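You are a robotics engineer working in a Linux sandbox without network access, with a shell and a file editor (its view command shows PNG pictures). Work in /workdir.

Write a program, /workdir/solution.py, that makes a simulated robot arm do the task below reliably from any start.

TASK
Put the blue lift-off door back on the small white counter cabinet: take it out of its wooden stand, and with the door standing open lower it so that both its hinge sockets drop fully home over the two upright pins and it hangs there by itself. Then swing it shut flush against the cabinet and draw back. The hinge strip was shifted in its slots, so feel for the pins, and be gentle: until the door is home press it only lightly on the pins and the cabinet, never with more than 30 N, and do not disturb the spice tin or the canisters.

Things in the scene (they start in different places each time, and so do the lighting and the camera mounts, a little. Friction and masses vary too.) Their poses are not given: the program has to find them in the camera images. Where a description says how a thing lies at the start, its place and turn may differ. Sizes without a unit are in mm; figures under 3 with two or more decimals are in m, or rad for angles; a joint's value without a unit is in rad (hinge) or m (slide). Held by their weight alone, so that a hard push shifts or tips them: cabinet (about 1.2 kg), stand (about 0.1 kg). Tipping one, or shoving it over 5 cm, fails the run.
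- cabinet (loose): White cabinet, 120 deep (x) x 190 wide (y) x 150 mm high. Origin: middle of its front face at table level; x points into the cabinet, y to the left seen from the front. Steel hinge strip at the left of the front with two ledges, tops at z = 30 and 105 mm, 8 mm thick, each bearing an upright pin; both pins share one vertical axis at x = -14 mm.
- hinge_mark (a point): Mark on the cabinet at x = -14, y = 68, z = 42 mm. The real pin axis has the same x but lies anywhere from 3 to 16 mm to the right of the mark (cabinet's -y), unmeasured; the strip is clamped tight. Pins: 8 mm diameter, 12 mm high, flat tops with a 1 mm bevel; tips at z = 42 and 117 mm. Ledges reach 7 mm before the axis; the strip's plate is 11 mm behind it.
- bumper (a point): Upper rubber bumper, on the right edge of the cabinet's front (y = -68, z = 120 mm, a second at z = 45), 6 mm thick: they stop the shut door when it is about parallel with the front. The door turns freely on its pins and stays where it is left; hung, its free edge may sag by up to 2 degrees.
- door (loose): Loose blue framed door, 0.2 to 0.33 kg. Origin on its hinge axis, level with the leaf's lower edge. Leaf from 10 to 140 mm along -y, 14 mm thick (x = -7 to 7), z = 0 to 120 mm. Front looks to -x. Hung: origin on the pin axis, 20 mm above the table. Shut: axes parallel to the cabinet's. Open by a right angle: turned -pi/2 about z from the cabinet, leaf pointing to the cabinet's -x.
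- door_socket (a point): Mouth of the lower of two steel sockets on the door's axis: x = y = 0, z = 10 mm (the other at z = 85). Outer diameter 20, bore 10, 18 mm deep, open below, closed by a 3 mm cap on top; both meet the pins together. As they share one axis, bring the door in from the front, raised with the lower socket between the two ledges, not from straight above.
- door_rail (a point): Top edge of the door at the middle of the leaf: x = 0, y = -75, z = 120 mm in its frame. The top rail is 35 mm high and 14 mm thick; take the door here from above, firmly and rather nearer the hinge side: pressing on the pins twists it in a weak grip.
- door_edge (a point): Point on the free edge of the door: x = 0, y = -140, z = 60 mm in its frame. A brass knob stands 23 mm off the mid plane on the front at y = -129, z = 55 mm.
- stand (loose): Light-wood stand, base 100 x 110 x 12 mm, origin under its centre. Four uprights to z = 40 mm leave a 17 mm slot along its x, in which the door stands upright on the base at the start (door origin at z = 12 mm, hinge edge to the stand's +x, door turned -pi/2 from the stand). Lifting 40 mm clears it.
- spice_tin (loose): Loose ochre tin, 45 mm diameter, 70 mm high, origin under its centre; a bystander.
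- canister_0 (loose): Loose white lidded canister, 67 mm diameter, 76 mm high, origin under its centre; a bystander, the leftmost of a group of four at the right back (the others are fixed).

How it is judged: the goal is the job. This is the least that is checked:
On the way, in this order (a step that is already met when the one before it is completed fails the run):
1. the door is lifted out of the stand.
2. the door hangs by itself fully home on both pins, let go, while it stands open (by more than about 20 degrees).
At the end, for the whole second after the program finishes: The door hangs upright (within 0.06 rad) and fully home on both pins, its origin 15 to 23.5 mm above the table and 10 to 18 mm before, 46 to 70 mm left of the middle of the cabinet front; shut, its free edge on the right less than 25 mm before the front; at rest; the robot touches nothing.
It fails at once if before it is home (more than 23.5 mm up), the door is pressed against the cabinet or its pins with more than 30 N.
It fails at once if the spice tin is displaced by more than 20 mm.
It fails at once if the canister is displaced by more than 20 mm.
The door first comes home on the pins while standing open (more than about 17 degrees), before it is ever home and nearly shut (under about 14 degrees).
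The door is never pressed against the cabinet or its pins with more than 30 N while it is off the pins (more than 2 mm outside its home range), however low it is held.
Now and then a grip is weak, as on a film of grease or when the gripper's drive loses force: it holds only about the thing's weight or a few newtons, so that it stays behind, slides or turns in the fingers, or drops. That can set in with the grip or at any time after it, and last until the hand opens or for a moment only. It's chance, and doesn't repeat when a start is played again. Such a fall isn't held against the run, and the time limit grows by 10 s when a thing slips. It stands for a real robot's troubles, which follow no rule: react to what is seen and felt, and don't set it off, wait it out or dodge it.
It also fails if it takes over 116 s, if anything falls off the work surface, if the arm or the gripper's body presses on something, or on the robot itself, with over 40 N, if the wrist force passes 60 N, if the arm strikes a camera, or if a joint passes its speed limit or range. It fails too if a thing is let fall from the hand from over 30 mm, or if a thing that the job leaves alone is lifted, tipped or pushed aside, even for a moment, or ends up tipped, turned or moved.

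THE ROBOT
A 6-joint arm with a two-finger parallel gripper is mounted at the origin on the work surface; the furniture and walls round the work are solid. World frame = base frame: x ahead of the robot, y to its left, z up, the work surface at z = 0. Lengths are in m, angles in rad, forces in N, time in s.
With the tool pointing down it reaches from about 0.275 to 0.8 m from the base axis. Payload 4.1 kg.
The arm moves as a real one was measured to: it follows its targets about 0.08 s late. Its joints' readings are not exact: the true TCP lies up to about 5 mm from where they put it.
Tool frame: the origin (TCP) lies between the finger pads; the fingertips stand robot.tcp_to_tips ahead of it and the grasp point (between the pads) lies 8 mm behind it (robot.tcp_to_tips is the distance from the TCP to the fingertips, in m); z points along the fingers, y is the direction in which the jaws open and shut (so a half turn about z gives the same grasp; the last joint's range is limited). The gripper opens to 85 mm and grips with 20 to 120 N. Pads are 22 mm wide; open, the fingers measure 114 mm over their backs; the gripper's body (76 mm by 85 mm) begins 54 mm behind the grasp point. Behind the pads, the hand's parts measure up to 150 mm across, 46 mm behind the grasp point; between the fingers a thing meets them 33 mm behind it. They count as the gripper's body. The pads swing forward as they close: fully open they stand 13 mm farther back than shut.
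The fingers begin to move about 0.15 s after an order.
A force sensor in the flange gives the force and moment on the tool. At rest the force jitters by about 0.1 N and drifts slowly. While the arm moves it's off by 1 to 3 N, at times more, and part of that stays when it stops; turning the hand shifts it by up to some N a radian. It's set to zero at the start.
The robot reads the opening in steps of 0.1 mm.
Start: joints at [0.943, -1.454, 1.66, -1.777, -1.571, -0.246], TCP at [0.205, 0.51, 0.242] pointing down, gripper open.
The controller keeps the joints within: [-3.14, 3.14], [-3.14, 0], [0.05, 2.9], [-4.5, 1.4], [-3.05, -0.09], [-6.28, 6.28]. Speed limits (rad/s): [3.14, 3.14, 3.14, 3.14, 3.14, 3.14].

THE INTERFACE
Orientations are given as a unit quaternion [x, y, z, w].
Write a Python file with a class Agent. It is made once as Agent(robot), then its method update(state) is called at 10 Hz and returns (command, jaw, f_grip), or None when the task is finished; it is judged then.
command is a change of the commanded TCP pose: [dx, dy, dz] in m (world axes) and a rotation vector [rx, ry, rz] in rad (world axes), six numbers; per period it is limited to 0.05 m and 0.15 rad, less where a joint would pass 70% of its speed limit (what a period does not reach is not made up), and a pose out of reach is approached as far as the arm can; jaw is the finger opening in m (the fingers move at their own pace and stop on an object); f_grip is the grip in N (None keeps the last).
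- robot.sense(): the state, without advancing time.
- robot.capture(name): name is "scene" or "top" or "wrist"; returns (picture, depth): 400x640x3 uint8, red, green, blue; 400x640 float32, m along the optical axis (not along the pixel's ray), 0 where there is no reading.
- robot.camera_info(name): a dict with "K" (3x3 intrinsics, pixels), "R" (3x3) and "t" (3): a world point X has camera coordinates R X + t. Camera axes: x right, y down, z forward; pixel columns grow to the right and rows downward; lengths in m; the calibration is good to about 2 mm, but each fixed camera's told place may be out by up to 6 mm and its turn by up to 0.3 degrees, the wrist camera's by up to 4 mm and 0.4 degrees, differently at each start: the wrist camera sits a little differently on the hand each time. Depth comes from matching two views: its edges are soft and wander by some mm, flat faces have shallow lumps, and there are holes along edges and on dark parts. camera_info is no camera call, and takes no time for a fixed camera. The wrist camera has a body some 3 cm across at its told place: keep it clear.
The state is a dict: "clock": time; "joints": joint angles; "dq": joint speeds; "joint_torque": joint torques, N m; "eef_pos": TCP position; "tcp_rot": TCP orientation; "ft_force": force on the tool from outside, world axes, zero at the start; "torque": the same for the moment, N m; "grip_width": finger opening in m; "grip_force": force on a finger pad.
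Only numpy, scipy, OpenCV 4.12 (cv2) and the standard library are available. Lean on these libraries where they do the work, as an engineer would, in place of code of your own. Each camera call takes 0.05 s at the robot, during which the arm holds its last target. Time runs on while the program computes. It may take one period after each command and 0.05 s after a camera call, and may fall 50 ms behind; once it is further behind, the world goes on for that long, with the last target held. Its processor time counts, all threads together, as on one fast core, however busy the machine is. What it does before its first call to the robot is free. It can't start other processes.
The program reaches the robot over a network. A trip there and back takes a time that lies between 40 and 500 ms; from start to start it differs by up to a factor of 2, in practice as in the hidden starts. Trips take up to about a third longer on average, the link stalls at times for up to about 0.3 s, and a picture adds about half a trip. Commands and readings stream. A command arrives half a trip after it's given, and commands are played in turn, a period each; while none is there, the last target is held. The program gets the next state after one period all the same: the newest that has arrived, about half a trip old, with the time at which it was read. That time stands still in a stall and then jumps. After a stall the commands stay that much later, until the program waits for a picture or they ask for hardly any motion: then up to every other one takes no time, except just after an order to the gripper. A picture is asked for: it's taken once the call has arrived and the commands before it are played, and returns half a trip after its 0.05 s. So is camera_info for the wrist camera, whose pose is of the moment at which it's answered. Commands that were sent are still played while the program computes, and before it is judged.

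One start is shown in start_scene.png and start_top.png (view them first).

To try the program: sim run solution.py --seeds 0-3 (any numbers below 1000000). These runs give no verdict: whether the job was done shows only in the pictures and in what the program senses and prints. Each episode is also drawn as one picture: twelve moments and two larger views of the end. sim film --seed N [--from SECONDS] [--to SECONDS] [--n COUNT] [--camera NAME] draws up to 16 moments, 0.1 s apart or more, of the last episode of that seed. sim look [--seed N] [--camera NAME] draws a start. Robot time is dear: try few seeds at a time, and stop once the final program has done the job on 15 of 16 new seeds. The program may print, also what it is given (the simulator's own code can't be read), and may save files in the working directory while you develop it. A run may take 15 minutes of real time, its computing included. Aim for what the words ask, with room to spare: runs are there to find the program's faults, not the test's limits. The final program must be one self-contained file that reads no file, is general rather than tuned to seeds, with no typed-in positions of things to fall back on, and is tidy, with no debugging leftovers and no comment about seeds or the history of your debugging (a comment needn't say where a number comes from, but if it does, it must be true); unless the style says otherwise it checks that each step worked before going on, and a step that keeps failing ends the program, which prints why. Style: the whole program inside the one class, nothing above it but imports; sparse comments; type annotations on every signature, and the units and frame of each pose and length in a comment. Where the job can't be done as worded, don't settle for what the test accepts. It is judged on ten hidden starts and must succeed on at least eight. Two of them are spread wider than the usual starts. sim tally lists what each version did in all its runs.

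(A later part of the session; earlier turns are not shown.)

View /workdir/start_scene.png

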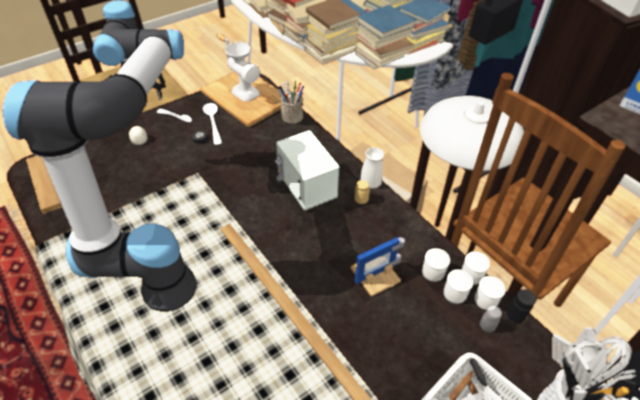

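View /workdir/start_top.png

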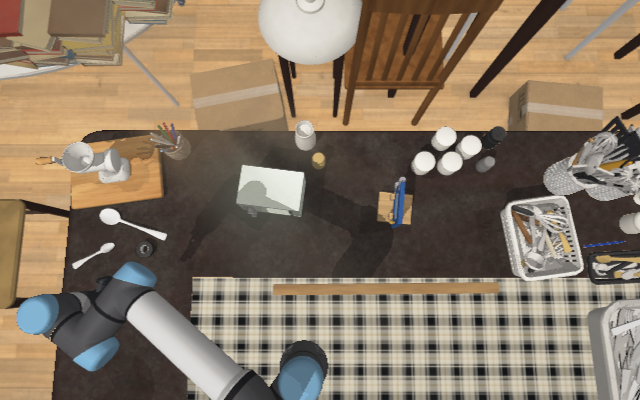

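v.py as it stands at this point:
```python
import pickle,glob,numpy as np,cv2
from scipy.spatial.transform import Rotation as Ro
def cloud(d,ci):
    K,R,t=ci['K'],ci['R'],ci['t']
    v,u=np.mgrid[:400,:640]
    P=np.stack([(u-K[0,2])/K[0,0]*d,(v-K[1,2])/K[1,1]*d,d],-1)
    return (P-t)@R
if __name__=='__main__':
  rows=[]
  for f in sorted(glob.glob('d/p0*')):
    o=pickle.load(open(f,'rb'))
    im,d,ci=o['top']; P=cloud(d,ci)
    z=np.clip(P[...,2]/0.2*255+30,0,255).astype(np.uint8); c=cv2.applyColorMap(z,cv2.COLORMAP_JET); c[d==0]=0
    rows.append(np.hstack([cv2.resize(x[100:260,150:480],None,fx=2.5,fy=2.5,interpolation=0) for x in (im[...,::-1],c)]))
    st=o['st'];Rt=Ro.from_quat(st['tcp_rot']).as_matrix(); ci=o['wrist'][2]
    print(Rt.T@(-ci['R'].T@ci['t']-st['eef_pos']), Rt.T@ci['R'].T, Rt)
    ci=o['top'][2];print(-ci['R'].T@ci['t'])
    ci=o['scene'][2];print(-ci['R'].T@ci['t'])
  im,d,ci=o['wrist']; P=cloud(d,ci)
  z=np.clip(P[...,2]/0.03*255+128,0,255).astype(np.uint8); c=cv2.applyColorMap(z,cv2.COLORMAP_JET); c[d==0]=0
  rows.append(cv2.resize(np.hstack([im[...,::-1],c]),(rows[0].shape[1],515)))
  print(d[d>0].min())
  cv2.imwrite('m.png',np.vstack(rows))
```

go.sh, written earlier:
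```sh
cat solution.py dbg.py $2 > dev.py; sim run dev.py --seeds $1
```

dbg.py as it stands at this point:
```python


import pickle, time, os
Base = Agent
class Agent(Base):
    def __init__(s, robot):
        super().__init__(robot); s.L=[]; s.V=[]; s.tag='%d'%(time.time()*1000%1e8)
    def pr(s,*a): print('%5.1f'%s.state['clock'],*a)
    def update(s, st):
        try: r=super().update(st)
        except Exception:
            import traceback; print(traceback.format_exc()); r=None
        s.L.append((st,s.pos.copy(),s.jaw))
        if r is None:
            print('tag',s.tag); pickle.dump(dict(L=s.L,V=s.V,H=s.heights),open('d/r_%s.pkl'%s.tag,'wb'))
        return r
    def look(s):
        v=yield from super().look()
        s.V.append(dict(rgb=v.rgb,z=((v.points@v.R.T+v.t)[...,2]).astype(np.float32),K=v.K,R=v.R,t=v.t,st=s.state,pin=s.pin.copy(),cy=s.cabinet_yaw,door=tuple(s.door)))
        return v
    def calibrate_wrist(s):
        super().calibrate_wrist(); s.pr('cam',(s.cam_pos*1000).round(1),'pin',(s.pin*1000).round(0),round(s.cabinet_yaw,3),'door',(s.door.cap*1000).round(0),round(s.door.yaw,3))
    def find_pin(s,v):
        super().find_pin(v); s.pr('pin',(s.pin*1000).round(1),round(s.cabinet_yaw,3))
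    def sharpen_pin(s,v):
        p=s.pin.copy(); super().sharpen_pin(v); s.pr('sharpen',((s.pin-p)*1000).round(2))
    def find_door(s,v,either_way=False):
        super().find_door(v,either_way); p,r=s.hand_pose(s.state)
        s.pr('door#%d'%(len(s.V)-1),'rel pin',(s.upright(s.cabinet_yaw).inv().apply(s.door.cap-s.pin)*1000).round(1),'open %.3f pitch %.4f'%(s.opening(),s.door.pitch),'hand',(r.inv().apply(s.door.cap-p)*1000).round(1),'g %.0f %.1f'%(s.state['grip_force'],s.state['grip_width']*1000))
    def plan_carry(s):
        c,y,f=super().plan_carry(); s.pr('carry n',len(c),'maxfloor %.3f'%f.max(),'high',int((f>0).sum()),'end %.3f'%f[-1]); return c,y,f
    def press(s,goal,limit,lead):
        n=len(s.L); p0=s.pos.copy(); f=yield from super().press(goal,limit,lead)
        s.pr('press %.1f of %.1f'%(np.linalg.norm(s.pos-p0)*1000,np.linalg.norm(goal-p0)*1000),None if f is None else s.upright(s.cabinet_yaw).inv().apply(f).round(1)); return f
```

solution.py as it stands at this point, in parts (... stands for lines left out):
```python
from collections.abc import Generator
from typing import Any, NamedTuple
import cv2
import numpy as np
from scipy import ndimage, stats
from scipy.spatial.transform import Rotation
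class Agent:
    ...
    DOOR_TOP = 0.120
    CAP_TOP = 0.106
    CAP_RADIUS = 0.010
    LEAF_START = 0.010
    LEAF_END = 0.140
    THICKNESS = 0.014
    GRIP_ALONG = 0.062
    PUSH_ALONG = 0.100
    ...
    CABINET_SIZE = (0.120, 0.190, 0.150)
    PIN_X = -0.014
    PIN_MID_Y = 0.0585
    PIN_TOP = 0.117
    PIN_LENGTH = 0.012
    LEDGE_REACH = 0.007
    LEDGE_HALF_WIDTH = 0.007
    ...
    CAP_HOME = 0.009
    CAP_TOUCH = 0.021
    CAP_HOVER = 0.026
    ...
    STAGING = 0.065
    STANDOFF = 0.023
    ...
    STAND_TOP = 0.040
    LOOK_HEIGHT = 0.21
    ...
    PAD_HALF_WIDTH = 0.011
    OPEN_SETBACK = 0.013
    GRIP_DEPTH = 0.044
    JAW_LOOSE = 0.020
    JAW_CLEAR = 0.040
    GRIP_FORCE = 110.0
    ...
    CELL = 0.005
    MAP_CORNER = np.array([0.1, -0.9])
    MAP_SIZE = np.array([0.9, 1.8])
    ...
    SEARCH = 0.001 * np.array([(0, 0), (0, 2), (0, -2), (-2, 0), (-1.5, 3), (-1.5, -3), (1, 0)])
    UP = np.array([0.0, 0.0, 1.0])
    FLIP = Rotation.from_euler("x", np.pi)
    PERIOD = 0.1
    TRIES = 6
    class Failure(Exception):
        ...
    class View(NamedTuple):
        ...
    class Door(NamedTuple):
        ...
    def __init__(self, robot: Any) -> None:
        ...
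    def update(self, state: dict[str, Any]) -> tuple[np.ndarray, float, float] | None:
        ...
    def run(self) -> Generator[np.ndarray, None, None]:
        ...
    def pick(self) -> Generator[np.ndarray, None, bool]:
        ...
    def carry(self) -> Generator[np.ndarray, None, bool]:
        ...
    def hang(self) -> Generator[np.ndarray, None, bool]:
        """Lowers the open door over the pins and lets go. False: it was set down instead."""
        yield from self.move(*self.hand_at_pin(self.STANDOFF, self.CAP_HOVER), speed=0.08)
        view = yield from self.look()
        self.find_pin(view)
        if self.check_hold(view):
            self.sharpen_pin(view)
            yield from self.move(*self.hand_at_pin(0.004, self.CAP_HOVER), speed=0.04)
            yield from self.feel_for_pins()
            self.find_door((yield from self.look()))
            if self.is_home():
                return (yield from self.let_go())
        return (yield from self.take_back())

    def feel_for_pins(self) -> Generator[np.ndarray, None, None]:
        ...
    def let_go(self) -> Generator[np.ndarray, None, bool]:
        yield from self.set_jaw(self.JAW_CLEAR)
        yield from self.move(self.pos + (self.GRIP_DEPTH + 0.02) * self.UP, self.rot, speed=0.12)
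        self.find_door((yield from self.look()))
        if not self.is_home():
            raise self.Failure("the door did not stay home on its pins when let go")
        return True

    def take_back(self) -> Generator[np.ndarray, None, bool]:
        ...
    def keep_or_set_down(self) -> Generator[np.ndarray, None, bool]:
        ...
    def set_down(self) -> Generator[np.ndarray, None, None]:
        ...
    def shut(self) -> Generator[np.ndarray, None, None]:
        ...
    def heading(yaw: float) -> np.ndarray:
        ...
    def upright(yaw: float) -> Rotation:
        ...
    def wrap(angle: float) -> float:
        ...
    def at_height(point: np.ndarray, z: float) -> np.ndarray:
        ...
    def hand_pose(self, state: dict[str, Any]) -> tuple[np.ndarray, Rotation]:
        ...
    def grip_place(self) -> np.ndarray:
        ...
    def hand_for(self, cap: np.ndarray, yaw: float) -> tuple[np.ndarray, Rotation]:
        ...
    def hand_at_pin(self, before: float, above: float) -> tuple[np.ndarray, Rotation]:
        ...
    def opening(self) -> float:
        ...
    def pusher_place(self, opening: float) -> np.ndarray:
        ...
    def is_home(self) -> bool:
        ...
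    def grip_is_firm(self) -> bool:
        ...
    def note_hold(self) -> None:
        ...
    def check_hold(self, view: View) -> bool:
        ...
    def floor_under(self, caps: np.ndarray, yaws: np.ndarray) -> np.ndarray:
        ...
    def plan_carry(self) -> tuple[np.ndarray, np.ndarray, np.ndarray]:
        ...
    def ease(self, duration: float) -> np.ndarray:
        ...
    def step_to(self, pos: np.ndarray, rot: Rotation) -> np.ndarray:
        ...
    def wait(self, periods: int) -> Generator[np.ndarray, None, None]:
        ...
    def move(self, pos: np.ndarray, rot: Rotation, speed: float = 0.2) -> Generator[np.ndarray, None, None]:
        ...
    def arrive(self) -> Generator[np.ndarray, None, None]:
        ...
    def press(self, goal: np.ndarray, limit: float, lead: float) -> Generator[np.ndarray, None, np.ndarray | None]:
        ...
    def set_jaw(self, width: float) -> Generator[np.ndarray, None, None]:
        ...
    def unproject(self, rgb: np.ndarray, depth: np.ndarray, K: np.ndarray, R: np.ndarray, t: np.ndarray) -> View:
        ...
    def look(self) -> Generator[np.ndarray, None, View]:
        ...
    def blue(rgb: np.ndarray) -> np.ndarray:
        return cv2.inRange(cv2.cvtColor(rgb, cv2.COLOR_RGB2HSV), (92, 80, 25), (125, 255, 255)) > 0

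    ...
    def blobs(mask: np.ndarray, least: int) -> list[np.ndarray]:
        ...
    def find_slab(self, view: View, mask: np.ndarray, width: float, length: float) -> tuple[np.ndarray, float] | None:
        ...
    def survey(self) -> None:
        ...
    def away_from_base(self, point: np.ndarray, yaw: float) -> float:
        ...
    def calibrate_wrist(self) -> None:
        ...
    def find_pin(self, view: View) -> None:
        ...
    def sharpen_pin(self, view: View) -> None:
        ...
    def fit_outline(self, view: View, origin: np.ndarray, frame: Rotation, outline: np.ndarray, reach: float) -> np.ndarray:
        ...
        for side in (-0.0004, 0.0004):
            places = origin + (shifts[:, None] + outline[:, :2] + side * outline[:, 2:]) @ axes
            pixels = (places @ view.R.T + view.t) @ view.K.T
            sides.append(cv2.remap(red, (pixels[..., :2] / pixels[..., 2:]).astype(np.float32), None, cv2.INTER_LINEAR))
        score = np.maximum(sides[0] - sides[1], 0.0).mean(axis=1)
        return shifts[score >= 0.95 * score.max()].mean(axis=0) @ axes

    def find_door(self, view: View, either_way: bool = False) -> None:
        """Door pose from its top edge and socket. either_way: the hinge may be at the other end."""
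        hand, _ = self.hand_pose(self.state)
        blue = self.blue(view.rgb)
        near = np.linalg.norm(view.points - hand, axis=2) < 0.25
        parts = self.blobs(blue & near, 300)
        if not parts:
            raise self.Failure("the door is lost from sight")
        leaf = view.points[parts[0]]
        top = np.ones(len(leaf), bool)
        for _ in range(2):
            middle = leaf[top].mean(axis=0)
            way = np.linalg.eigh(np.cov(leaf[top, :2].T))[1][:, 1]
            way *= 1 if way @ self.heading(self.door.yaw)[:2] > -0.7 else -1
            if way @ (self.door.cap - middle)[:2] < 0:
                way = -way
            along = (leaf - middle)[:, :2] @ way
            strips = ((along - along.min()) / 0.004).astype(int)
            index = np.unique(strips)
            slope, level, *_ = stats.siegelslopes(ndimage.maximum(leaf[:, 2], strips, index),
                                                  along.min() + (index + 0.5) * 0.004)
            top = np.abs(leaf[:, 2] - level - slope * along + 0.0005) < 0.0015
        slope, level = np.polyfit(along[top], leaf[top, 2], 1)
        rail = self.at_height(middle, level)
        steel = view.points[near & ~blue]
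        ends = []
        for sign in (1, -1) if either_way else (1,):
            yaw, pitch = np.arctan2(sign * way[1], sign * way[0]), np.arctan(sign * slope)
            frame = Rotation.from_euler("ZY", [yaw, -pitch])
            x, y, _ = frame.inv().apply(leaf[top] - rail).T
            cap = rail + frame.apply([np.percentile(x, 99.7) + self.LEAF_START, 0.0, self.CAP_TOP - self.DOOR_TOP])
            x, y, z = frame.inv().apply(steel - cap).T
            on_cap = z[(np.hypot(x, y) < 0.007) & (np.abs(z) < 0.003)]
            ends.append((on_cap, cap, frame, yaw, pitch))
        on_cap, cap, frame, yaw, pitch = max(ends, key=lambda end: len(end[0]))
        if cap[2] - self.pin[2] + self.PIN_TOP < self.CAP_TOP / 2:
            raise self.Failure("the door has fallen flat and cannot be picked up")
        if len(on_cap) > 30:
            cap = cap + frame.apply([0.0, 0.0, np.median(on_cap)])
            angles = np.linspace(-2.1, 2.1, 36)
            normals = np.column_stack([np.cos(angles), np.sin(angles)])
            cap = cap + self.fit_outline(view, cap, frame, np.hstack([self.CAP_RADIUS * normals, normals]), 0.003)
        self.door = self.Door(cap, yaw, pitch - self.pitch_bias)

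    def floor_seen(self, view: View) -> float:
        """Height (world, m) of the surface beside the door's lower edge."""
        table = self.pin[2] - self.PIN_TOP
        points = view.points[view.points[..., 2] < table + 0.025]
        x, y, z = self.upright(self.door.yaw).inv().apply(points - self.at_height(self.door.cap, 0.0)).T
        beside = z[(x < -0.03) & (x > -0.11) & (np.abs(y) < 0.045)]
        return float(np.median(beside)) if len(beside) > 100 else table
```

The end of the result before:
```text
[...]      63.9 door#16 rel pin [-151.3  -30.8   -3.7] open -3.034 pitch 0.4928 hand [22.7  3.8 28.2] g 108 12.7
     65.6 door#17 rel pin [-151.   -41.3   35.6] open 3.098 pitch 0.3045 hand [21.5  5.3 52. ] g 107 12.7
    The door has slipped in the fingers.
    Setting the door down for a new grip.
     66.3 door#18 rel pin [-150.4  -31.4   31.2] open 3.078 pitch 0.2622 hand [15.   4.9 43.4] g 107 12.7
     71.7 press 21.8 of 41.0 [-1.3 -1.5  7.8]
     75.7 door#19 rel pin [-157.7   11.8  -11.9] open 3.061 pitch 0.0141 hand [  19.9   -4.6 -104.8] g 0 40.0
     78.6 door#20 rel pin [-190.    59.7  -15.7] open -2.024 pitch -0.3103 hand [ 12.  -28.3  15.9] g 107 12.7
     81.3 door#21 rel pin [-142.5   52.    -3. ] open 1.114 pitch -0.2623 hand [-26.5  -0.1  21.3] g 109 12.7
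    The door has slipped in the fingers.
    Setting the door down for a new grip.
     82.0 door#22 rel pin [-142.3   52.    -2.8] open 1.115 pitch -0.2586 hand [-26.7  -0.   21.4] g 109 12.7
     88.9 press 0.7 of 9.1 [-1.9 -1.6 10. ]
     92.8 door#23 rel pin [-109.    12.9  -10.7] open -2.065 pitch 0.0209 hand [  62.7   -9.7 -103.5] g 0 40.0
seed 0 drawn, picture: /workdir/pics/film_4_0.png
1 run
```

```bash
cd /workdir; cat > sh.py <<'E'
import sys,pickle,glob,cv2,numpy as np,os
def load(tag):
    f=max(glob.glob('d/r_*'),key=os.path.getmtime) if tag=='-' else f'd/r_{tag}.pkl'
    import re
    return pickle.load(open(f,'rb'))
if __name__=='__main__':
    o=load(sys.argv[1]); ids=[int(a) for a in sys.argv[2:]]
    ims=[o['V'][i]['rgb'][...,::-1].copy() for i in ids]
    for i,m in zip(ids,ims): cv2.putText(m,'%d t=%.1f'%(i,o['V'][i]['st']['clock']),(5,20),0,.6,(0,255,255),2)
    if len(ims)%2: ims.append(ims[0]*0)
    cv2.imwrite('m.png',np.vstack([np.hstack(ims[i:i+2]) for i in range(0,len(ims),2)]))
E
python3 sh.py - 0 2 3 4 9 6
```

View /workdir/m.png

```text
Traceback (most recent call last):
  File "/workdir/sh.py", line 7, in <module>
    o=load(sys.argv[1]); ids=[int(a) for a in sys.argv[2:]]
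  File "/workdir/sh.py", line 3, in load
    f=max(glob.glob('d/r_*'),key=os.path.getmtime) if tag=='-' else f'd/r_{tag}.pkl'
      ~~~^^^^^^^^^^^^^^^^^^^^^^^^^^^^^^^^^^^^^^^^^
ValueError: max() iterable argument is empty
```

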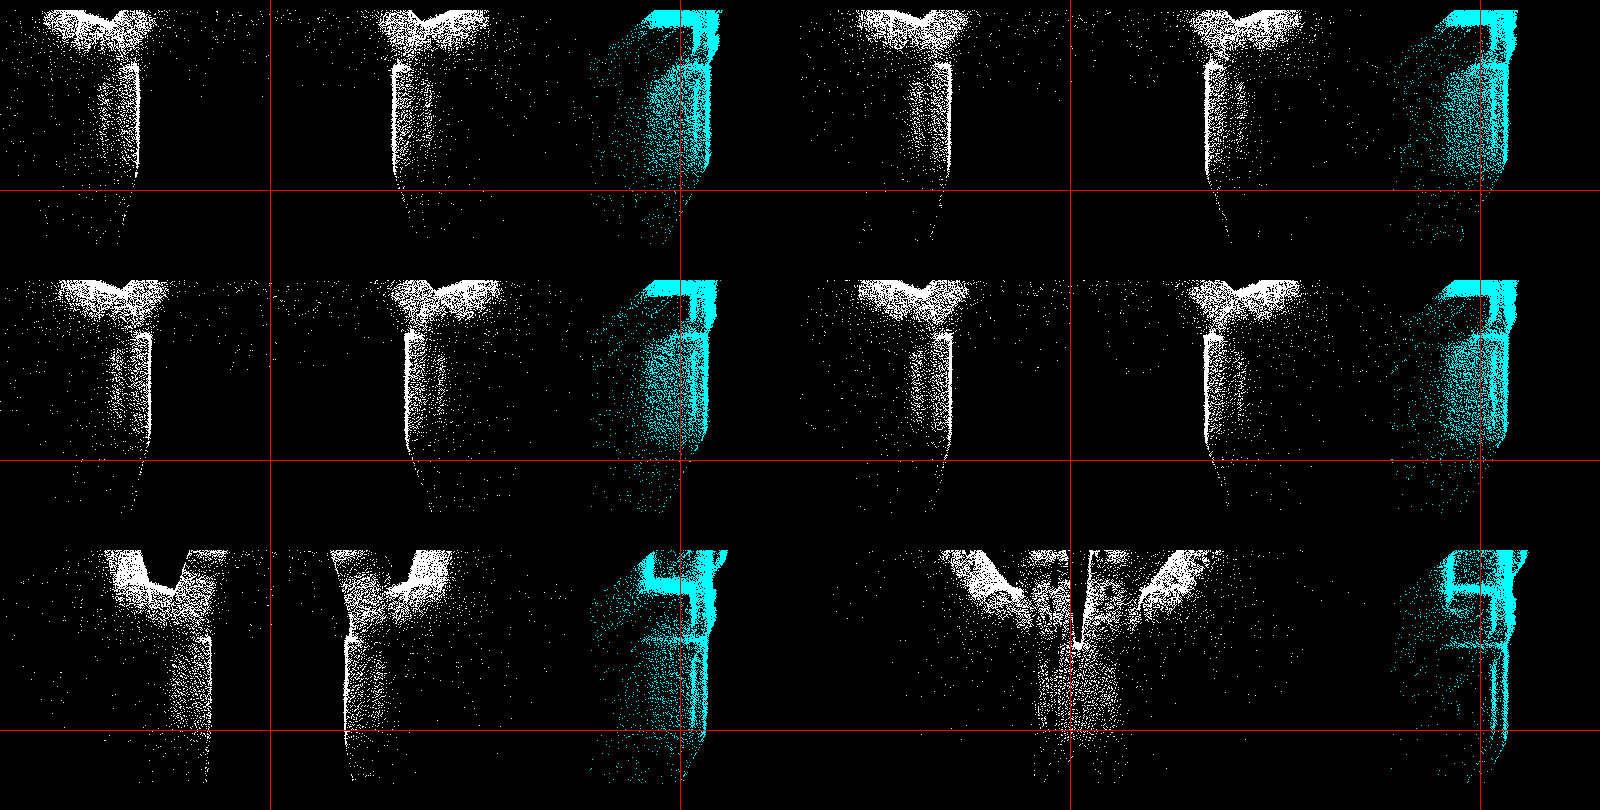

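```bash
cd /workdir; sim film --seed 0 --from 9.5 --to 16 --n 4 --camera wrist
```

```text
picture: /workdir/pics/part_0_0.png
```

View /workdir/pics/part_0_0.png

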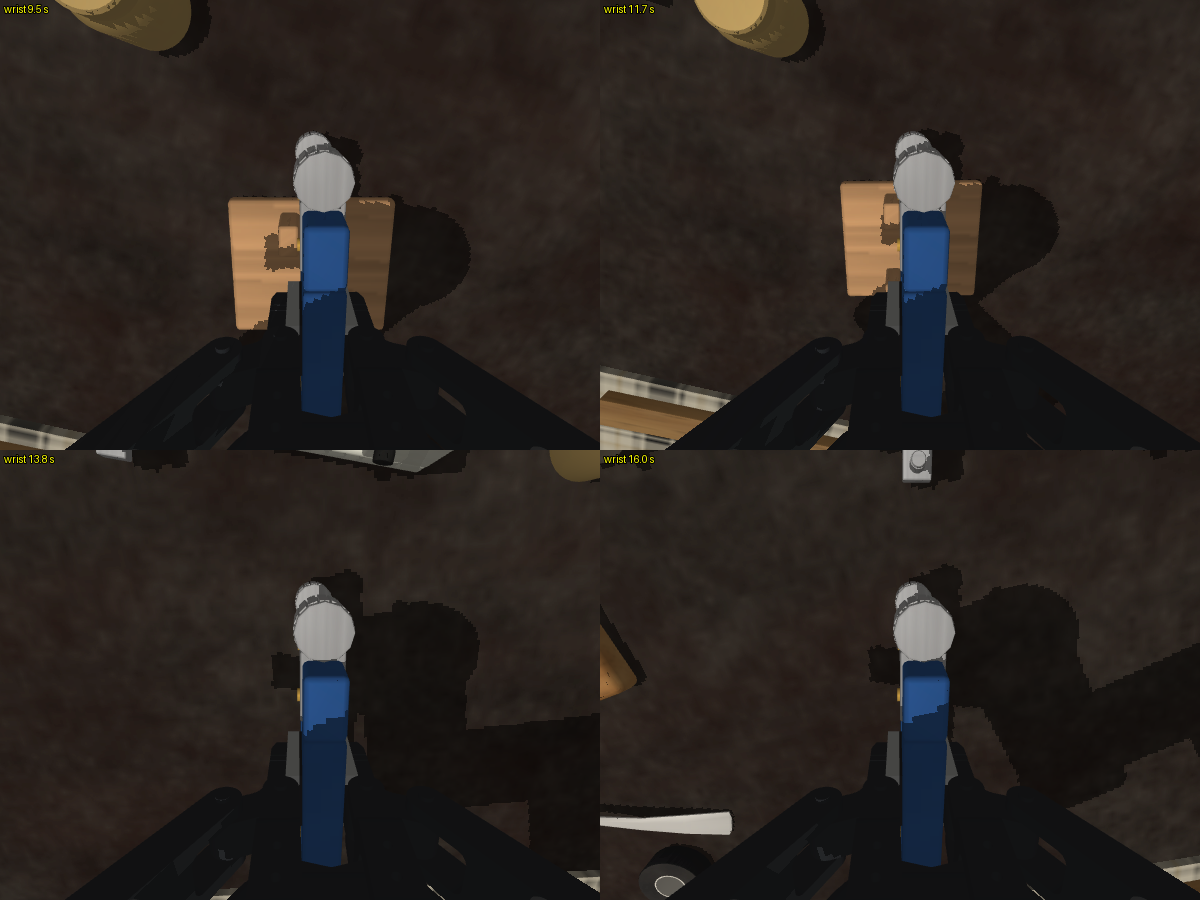

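```bash
cd /workdir; python3 - <<'E'
s=open('solution.py').read()
a=s.index('    def find_door('); b=s.index('    def floor_seen(')
s=s[:a]+'''    def find_door(self, view: View, hinge_yaw: float | None = None, either_way: bool = False) -> None:
        """Door pose from its top edge and socket.

        The hinge lies roughly towards hinge_yaw (world, rad; the hand's x if None), unless either_way.
        """
        hand, rot = self.hand_pose(self.state)
        hint = rot.apply([1.0, 0.0, 0.0]) if hinge_yaw is None else self.heading(hinge_yaw)
        blue = self.blue(view.rgb)
        near = np.linalg.norm(view.points - hand, axis=2) < 0.25
        parts = self.blobs(blue & near, 400)
        if not parts:
            raise self.Failure("the door is lost from sight")
        leaf = view.points[parts[0]]
        core = cv2.erode(blue.astype(np.uint8), np.ones((7, 7), np.uint8))[parts[0]] > 0
        if core.sum() < 100:
            raise self.Failure("too little of the door is to be seen")
        top = core
        for _ in range(2):
            middle = leaf[top].mean(axis=0)
            way = np.linalg.eigh(np.cov(leaf[top, :2].T))[1][:, 1]
            way *= np.sign(way @ hint[:2])
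            along = (leaf - middle)[:, :2] @ way
            strips = ((along - along.min()) / 0.004).astype(int)
            index = np.unique(strips[core])
            tops = [np.percentile(leaf[core & (strips == i), 2], 70) for i in index]
            slope, level = stats.siegelslopes(tops, along.min() + (index + 0.5) * 0.004)
            face = np.abs(leaf[:, 2] - level - slope * along) < 0.0015
            top = core & face
        rail = self.at_height(middle, level)
        steel = view.points[near & ~blue]
        ends = []
        for sign in (1, -1) if either_way else (1,):
            yaw, pitch = np.arctan2(sign * way[1], sign * way[0]), np.arctan(sign * slope)
            frame = Rotation.from_euler("ZY", [yaw, -pitch])
            x = frame.inv().apply(leaf[face] - rail)[:, 0]
            cap = rail + frame.apply([np.percentile(x, 99.7) + self.LEAF_START, 0.0, self.CAP_TOP - self.DOOR_TOP])
            x, y, z = frame.inv().apply(steel - cap).T
            on_cap = z[(np.hypot(x, y) < 0.007) & (np.abs(z) < 0.003)]
            ends.append((on_cap, cap, frame, yaw, pitch))
        on_cap, cap, frame, yaw, pitch = max(ends, key=lambda end: len(end[0]))
        if cap[2] - self.pin[2] + self.PIN_TOP < self.CAP_TOP / 2:
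            raise self.Failure("the door has fallen flat and cannot be picked up")
        if len(on_cap) > 30:
            cap = cap + frame.apply([0.0, 0.0, np.median(on_cap)])
            angles = np.linspace(-2.1, 2.1, 36)
            normals = np.column_stack([np.cos(angles), np.sin(angles)])
            cap = cap + self.fit_outline(view, cap, frame, np.hstack([self.CAP_RADIUS * normals, normals]), 0.003)
        self.door = self.Door(cap, yaw, pitch - self.pitch_bias)

'''+s[b:]
s=s.replace("(92, 80, 25), (125, 255, 255)","(95, 110, 40), (122, 255, 255)")
s=s.replace('''            self.find_door((yield from self.look()))
            if abs(self.door.cap[2] - self.pin''','''            self.find_door((yield from self.look()), self.cabinet_yaw + np.pi / 3)
            if abs(self.door.cap[2] - self.pin''')
open('solution.py','w').write(s)
d=open('dbg.py').read()
d=d.replace("def find_door(s,v,either_way=False):\n        super().find_door(v,either_way)","def find_door(s,v,*a,**k):\n        super().find_door(v,*a,**k)")
d=d.replace("        if r is None:\n            print('tag',s.tag); pickle.dump(dict(L=s.L,V=s.V,H=s.heights),open('d/r_%s.pkl'%s.tag,'wb'))","        if len(s.L)==1: print('tag',s.tag)\n        s.dump(('L',s.L[-1]))\n        if len(s.L)==1: s.dump(('H',s.heights))")
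d=d.replace("        return v\n","        s.dump(('V',s.V[-1]))\n        return v\n    def dump(s,x):\n        with open('d/r_%s.pkl'%s.tag,'ab') as f: pickle.dump(x,f)\n")
open('dbg.py','w').write(d)
h=open('sh.py').read()
h=h.replace("    import re\n    return pickle.load(open(f,'rb'))","""    o={'L':[],'V':[],'H':[]}; f=open(f,'rb')
    while True:
        try: k,x=pickle.load(f)
        except EOFError: return o
        o[k].append(x)""")
open('sh.py','w').write(h)
E
cat > t1.py <<'E'
from v import *
import time
from solution import Agent
class R: tcp_to_tips=.011
o=pickle.load(open(sorted(glob.glob('d/p1*'))[-1],'rb'))
a=Agent(R); a.pin=np.array([.617,.255,.121]); a.cabinet_yaw=-.21
def proj(v,P):
    p=(P@v.R.T+v.t)@v.K.T; return p[:,:2]/p[:,2:]
def crop(v,c,outl):
    u=proj(v,c[None])[0].astype(int); u=np.maximum(u-45,0)
    m=cv2.resize(v.rgb[u[1]:u[1]+90,u[0]:u[0]+90,::-1],None,fx=5,fy=5,interpolation=cv2.INTER_CUBIC)
    for p in proj(v,c+outl): cv2.circle(m,tuple(((p-u+.5)*5-.5).round().astype(int)),1,(0,0,255),-1)
    return m
t=np.linspace(0,6.28,40); circ=np.c_[np.cos(t),np.sin(t),0*t]; ims=[]
for k in ['door','door2','pre','grip','lift']:
    im,d,ci,st=o[k]; a.state=st; v=a.unproject(im,d,ci['K'],ci['R'],ci['t']); t0=time.time(); a.find_door(v,either_way=k=='door'); print(k,a.door,time.time()-t0)
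    ims.append(crop(v,a.door.cap,circ*.01))
for k in ['h30']:
    im,d,ci,st=o[k]; a.state=st; v=a.unproject(im,d,ci['K'],ci['R'],ci['t']); a.find_pin(v); print(a.pin,a.cabinet_yaw); a.sharpen_pin(v); print(a.pin)
    s=np.linspace(-.007,.007,9); sq=np.array([(x,y,-.012) for x in s for y in s if max(abs(x),abs(y))>.0069])
    ims.append(crop(v,a.pin,np.vstack([circ*.004,a.upright(a.cabinet_yaw).apply(sq)])))
cv2.imwrite('m.png',np.vstack([np.hstack(ims[:3]),np.hstack(ims[3:])]))
im=o['grip'][0]; h=cv2.cvtColor(im,cv2.COLOR_RGB2HSV); print(h[220,340],h[320,340],h[360,250],h[350,450])
E
python3 t1.py
```

View /workdir/m.png

```text
door Door(cap=array([ 0.56895144, -0.11624899,  0.12281594]), yaw=np.float64(0.27784422617122184), pitch=np.float64(0.0068555636510259)) 0.05941271781921387
door2 Door(cap=array([ 0.56914905, -0.11631966,  0.1228568 ]), yaw=np.float64(0.2773596426288755), pitch=np.float64(0.006784154151495188)) 0.05009174346923828
pre Door(cap=array([ 0.56949522, -0.11636739,  0.12282042]), yaw=np.float64(0.27900072201565107), pitch=np.float64(0.0069084867662461535)) 0.05237102508544922
grip Door(cap=array([ 0.5698714 , -0.11816691,  0.12282887]), yaw=np.float64(0.28214713305100353), pitch=np.float64(0.00604290673738424)) 0.05405402183532715
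lift Door(cap=array([ 0.56938639, -0.11713889,  0.12280538]), yaw=np.float64(0.2863918406333781), pitch=np.float64(0.003752800723646755)) 0.03824138641357422
[0.61690888 0.25633725 0.12201126] -0.24009628316525405
[0.61711827 0.25614121 0.12201126]
[106 176 245] [107 176 132] [110  31  49] [ 5 41 74]
```

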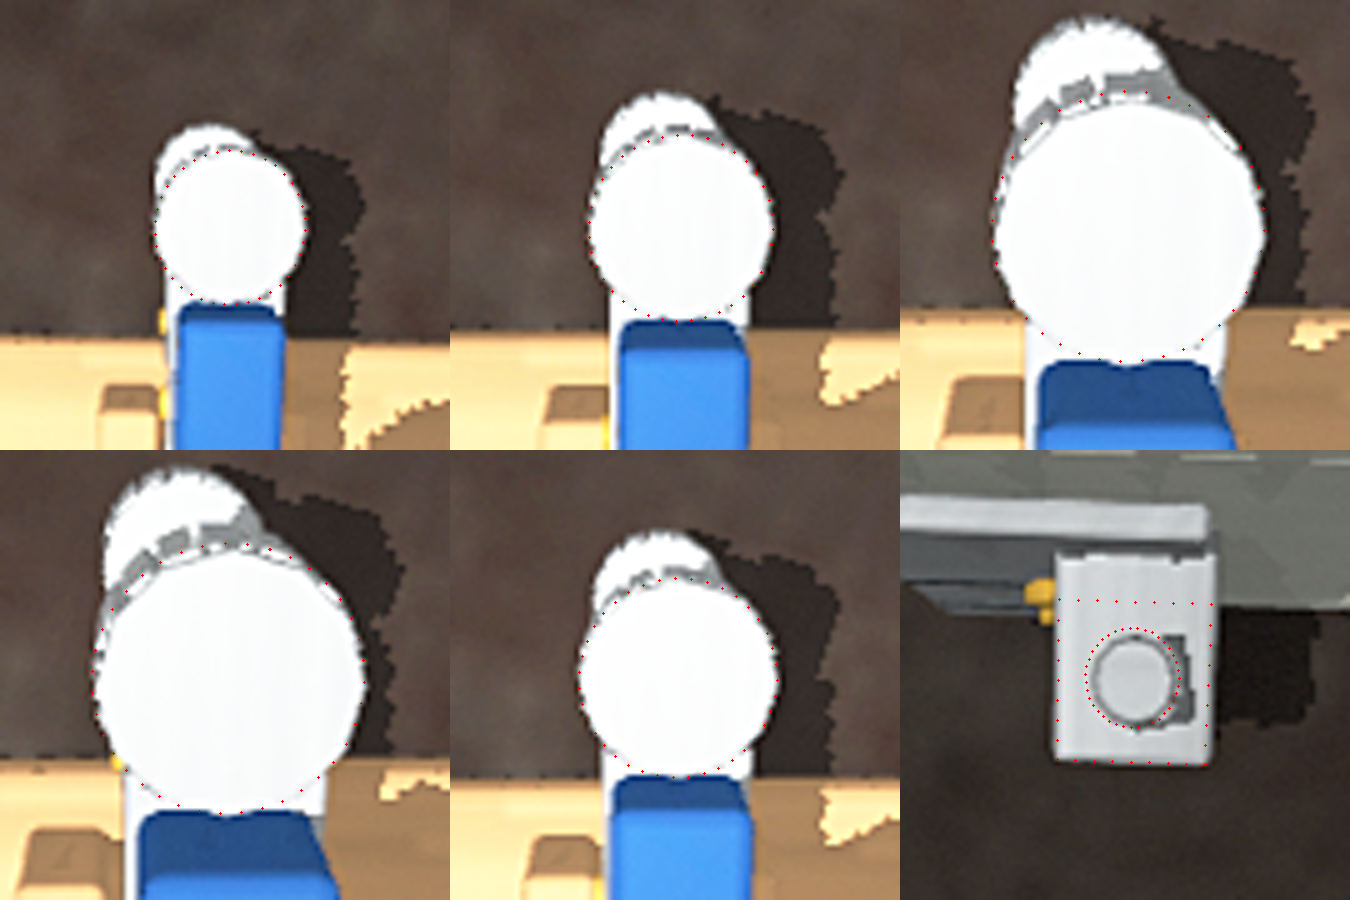

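```bash
cd /workdir; sh go.sh 0-1
```

```text
seed 0: ran (43.83 s)
  peaks (forces smoothed over 0.04 s; joint_speed as a share of its limit): {'wrist_N': 7.14, 'joint_speed': 0.27}
  printed:
      0.0 cam [ 84.1   7.8 126.9] pin [617. 250. 117.] -0.206 door [ 572. -113.  106.] 0.291
    tag 15165923
      4.2 pin [619.5 259.4 117.1] -0.239
      7.0 door#1 rel pin [  40.4 -373.3    0.7] open 1.054 pitch 0.0062 hand [ 60.5   0.8 -92.2] g 0 40.0
      9.7 door#2 rel pin [  40.8 -373.1    0.6] open 1.050 pitch 0.0059 hand [62.4  0.1 19.1] g 107 12.7
     11.0 door#3 rel pin [  40.6 -373.1   43.5] open 1.046 pitch -0.0014 hand [62.4  0.1 19.2] g 107 12.7
     11.0 carry n 33 maxfloor 0.040 high 8 end 0.000
     15.1 door#4 rel pin [-65.2  -0.2   4.8] open 1.571 pitch 0.0007 hand [62.3 -0.  19.2] g 107 12.7
     16.6 pin [619.3 258.5 117.1] -0.234
     16.6 door#5 rel pin [-23.5   0.9  25.8] open 1.575 pitch -0.0003 hand [62.  -0.  19.2] g 107 12.7
     16.6 sharpen [ 0.11 -0.4   0.  ]
     26.2 press 14.6 of 16.5 [-1.4  1.5  4.5]
     26.9 door#6 rel pin [-0.3  0.3  9. ] open 1.568 pitch 0.0008 hand [61.8  0.1 19.3] g 107 12.7
     29.2 door#7 rel pin [-1.8  1.   9.1] open 1.565 pitch 0.0248 hand [ 60.1   1.  -44.6] g 0 40.0
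     39.3 press 11.0 of 11.6 [-4.4  0.3  2.7]
     41.0 door#8 rel pin [2.9 0.  9.7] open 0.032 pitch 0.0325 hand [ 29.5  99.9 -66.3] g 0 0.0
    The door hangs on its pins and is shut.
seed 1: ran (56.56 s)
  peaks (forces smoothed over 0.04 s; joint_speed as a share of its limit): {'wrist_N': 10.66, 'joint_speed': 0.23}
  printed:
      0.0 cam [ 83.5   3.8 126.9] pin [ 565. -136.  117.] 0.228 door [604. 382. 106.] 0.524
    tag 15165965
      5.3 pin [ 574.6 -145.7  117. ] 0.171
      8.7 door#1 rel pin [ 68.1 489.4   1.3] open 1.285 pitch 0.0086 hand [  5.   -6.7 -91.7] g 0 40.0
     11.3 door#2 rel pin [104.3 499.6   1.3] open 1.288 pitch 0.0072 hand [99.7 -0.4 19.4] g 107 12.7
     12.6 door#3 rel pin [103.9 500.6  43.9] open 1.277 pitch -0.0017 hand [99.7  0.7 19.3] g 107 12.7
     12.6 carry n 42 maxfloor 0.040 high 12 end 0.000
     17.4 door#4 rel pin [-46.9  -1.5   4.8] open 1.578 pitch -0.0027 hand [117.8  -0.9  19.3] g 107 12.7
    The door has slipped in the fingers.
    Setting the door down for a new grip.
     17.9 door#5 rel pin [-46.9  -1.5   4.8] open 1.578 pitch -0.0024 hand [117.9  -0.9  19.3] g 107 12.7
     21.5 press 16.2 of 16.2 None
     24.6 door#6 rel pin [-42.7   0.  -11.1] open 1.576 pitch -0.0019 hand [  66.2    1.6 -104.1] g 0 40.0
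     27.2 door#7 rel pin [-42.   -0.1 -11.6] open 1.573 pitch -0.0011 hand [62.6 -0.1 18.2] g 107 12.7
     28.5 door#8 rel pin [-42.1  -0.1  31.2] open 1.570 pitch -0.0000 hand [62.6 -0.1 18.2] g 107 12.7
     28.5 carry n 11 maxfloor 0.104 high 6 end 0.000
     30.2 door#9 rel pin [-65.    0.1  74.9] open 1.567 pitch 0.0022 hand [62.6 -0.  18.2] g 107 12.7
     31.9 pin [ 574.8 -146.1  116.8] 0.172
     31.9 door#10 rel pin [-23.2   0.6  26. ] open 1.567 pitch -0.0022 hand [62.7 -0.  18.2] g 107 12.7
     31.9 sharpen [ 0.51 -0.29  0.  ]
     40.5 press 15.1 of 16.5 [-1.1  1.3  6.6]
     41.1 door#11 rel pin [-0.3 -0.1  8.7] open 1.567 pitch 0.0029 hand [62.3 -0.1 18.4] g 108 12.7
     43.1 door#12 rel pin [-1.9  1.   9. ] open 1.561 pitch 0.0271 hand [ 60.6   1.  -45.2] g 0 40.0
     52.3 press 10.9 of 11.6 [-4.8  1.   2.6]
     53.9 door#13 rel pin [ 2.7 -0.4  8.7] open 0.029 pitch 0.0184 hand [ 29.3  99.5 -67.3] g 0 0.0
    The door hangs on its pins and is shut.
seed 0 drawn, picture: /workdir/pics/film_6_0.png
seed 1 drawn, picture: /workdir/pics/film_6_1.png
2 run
```

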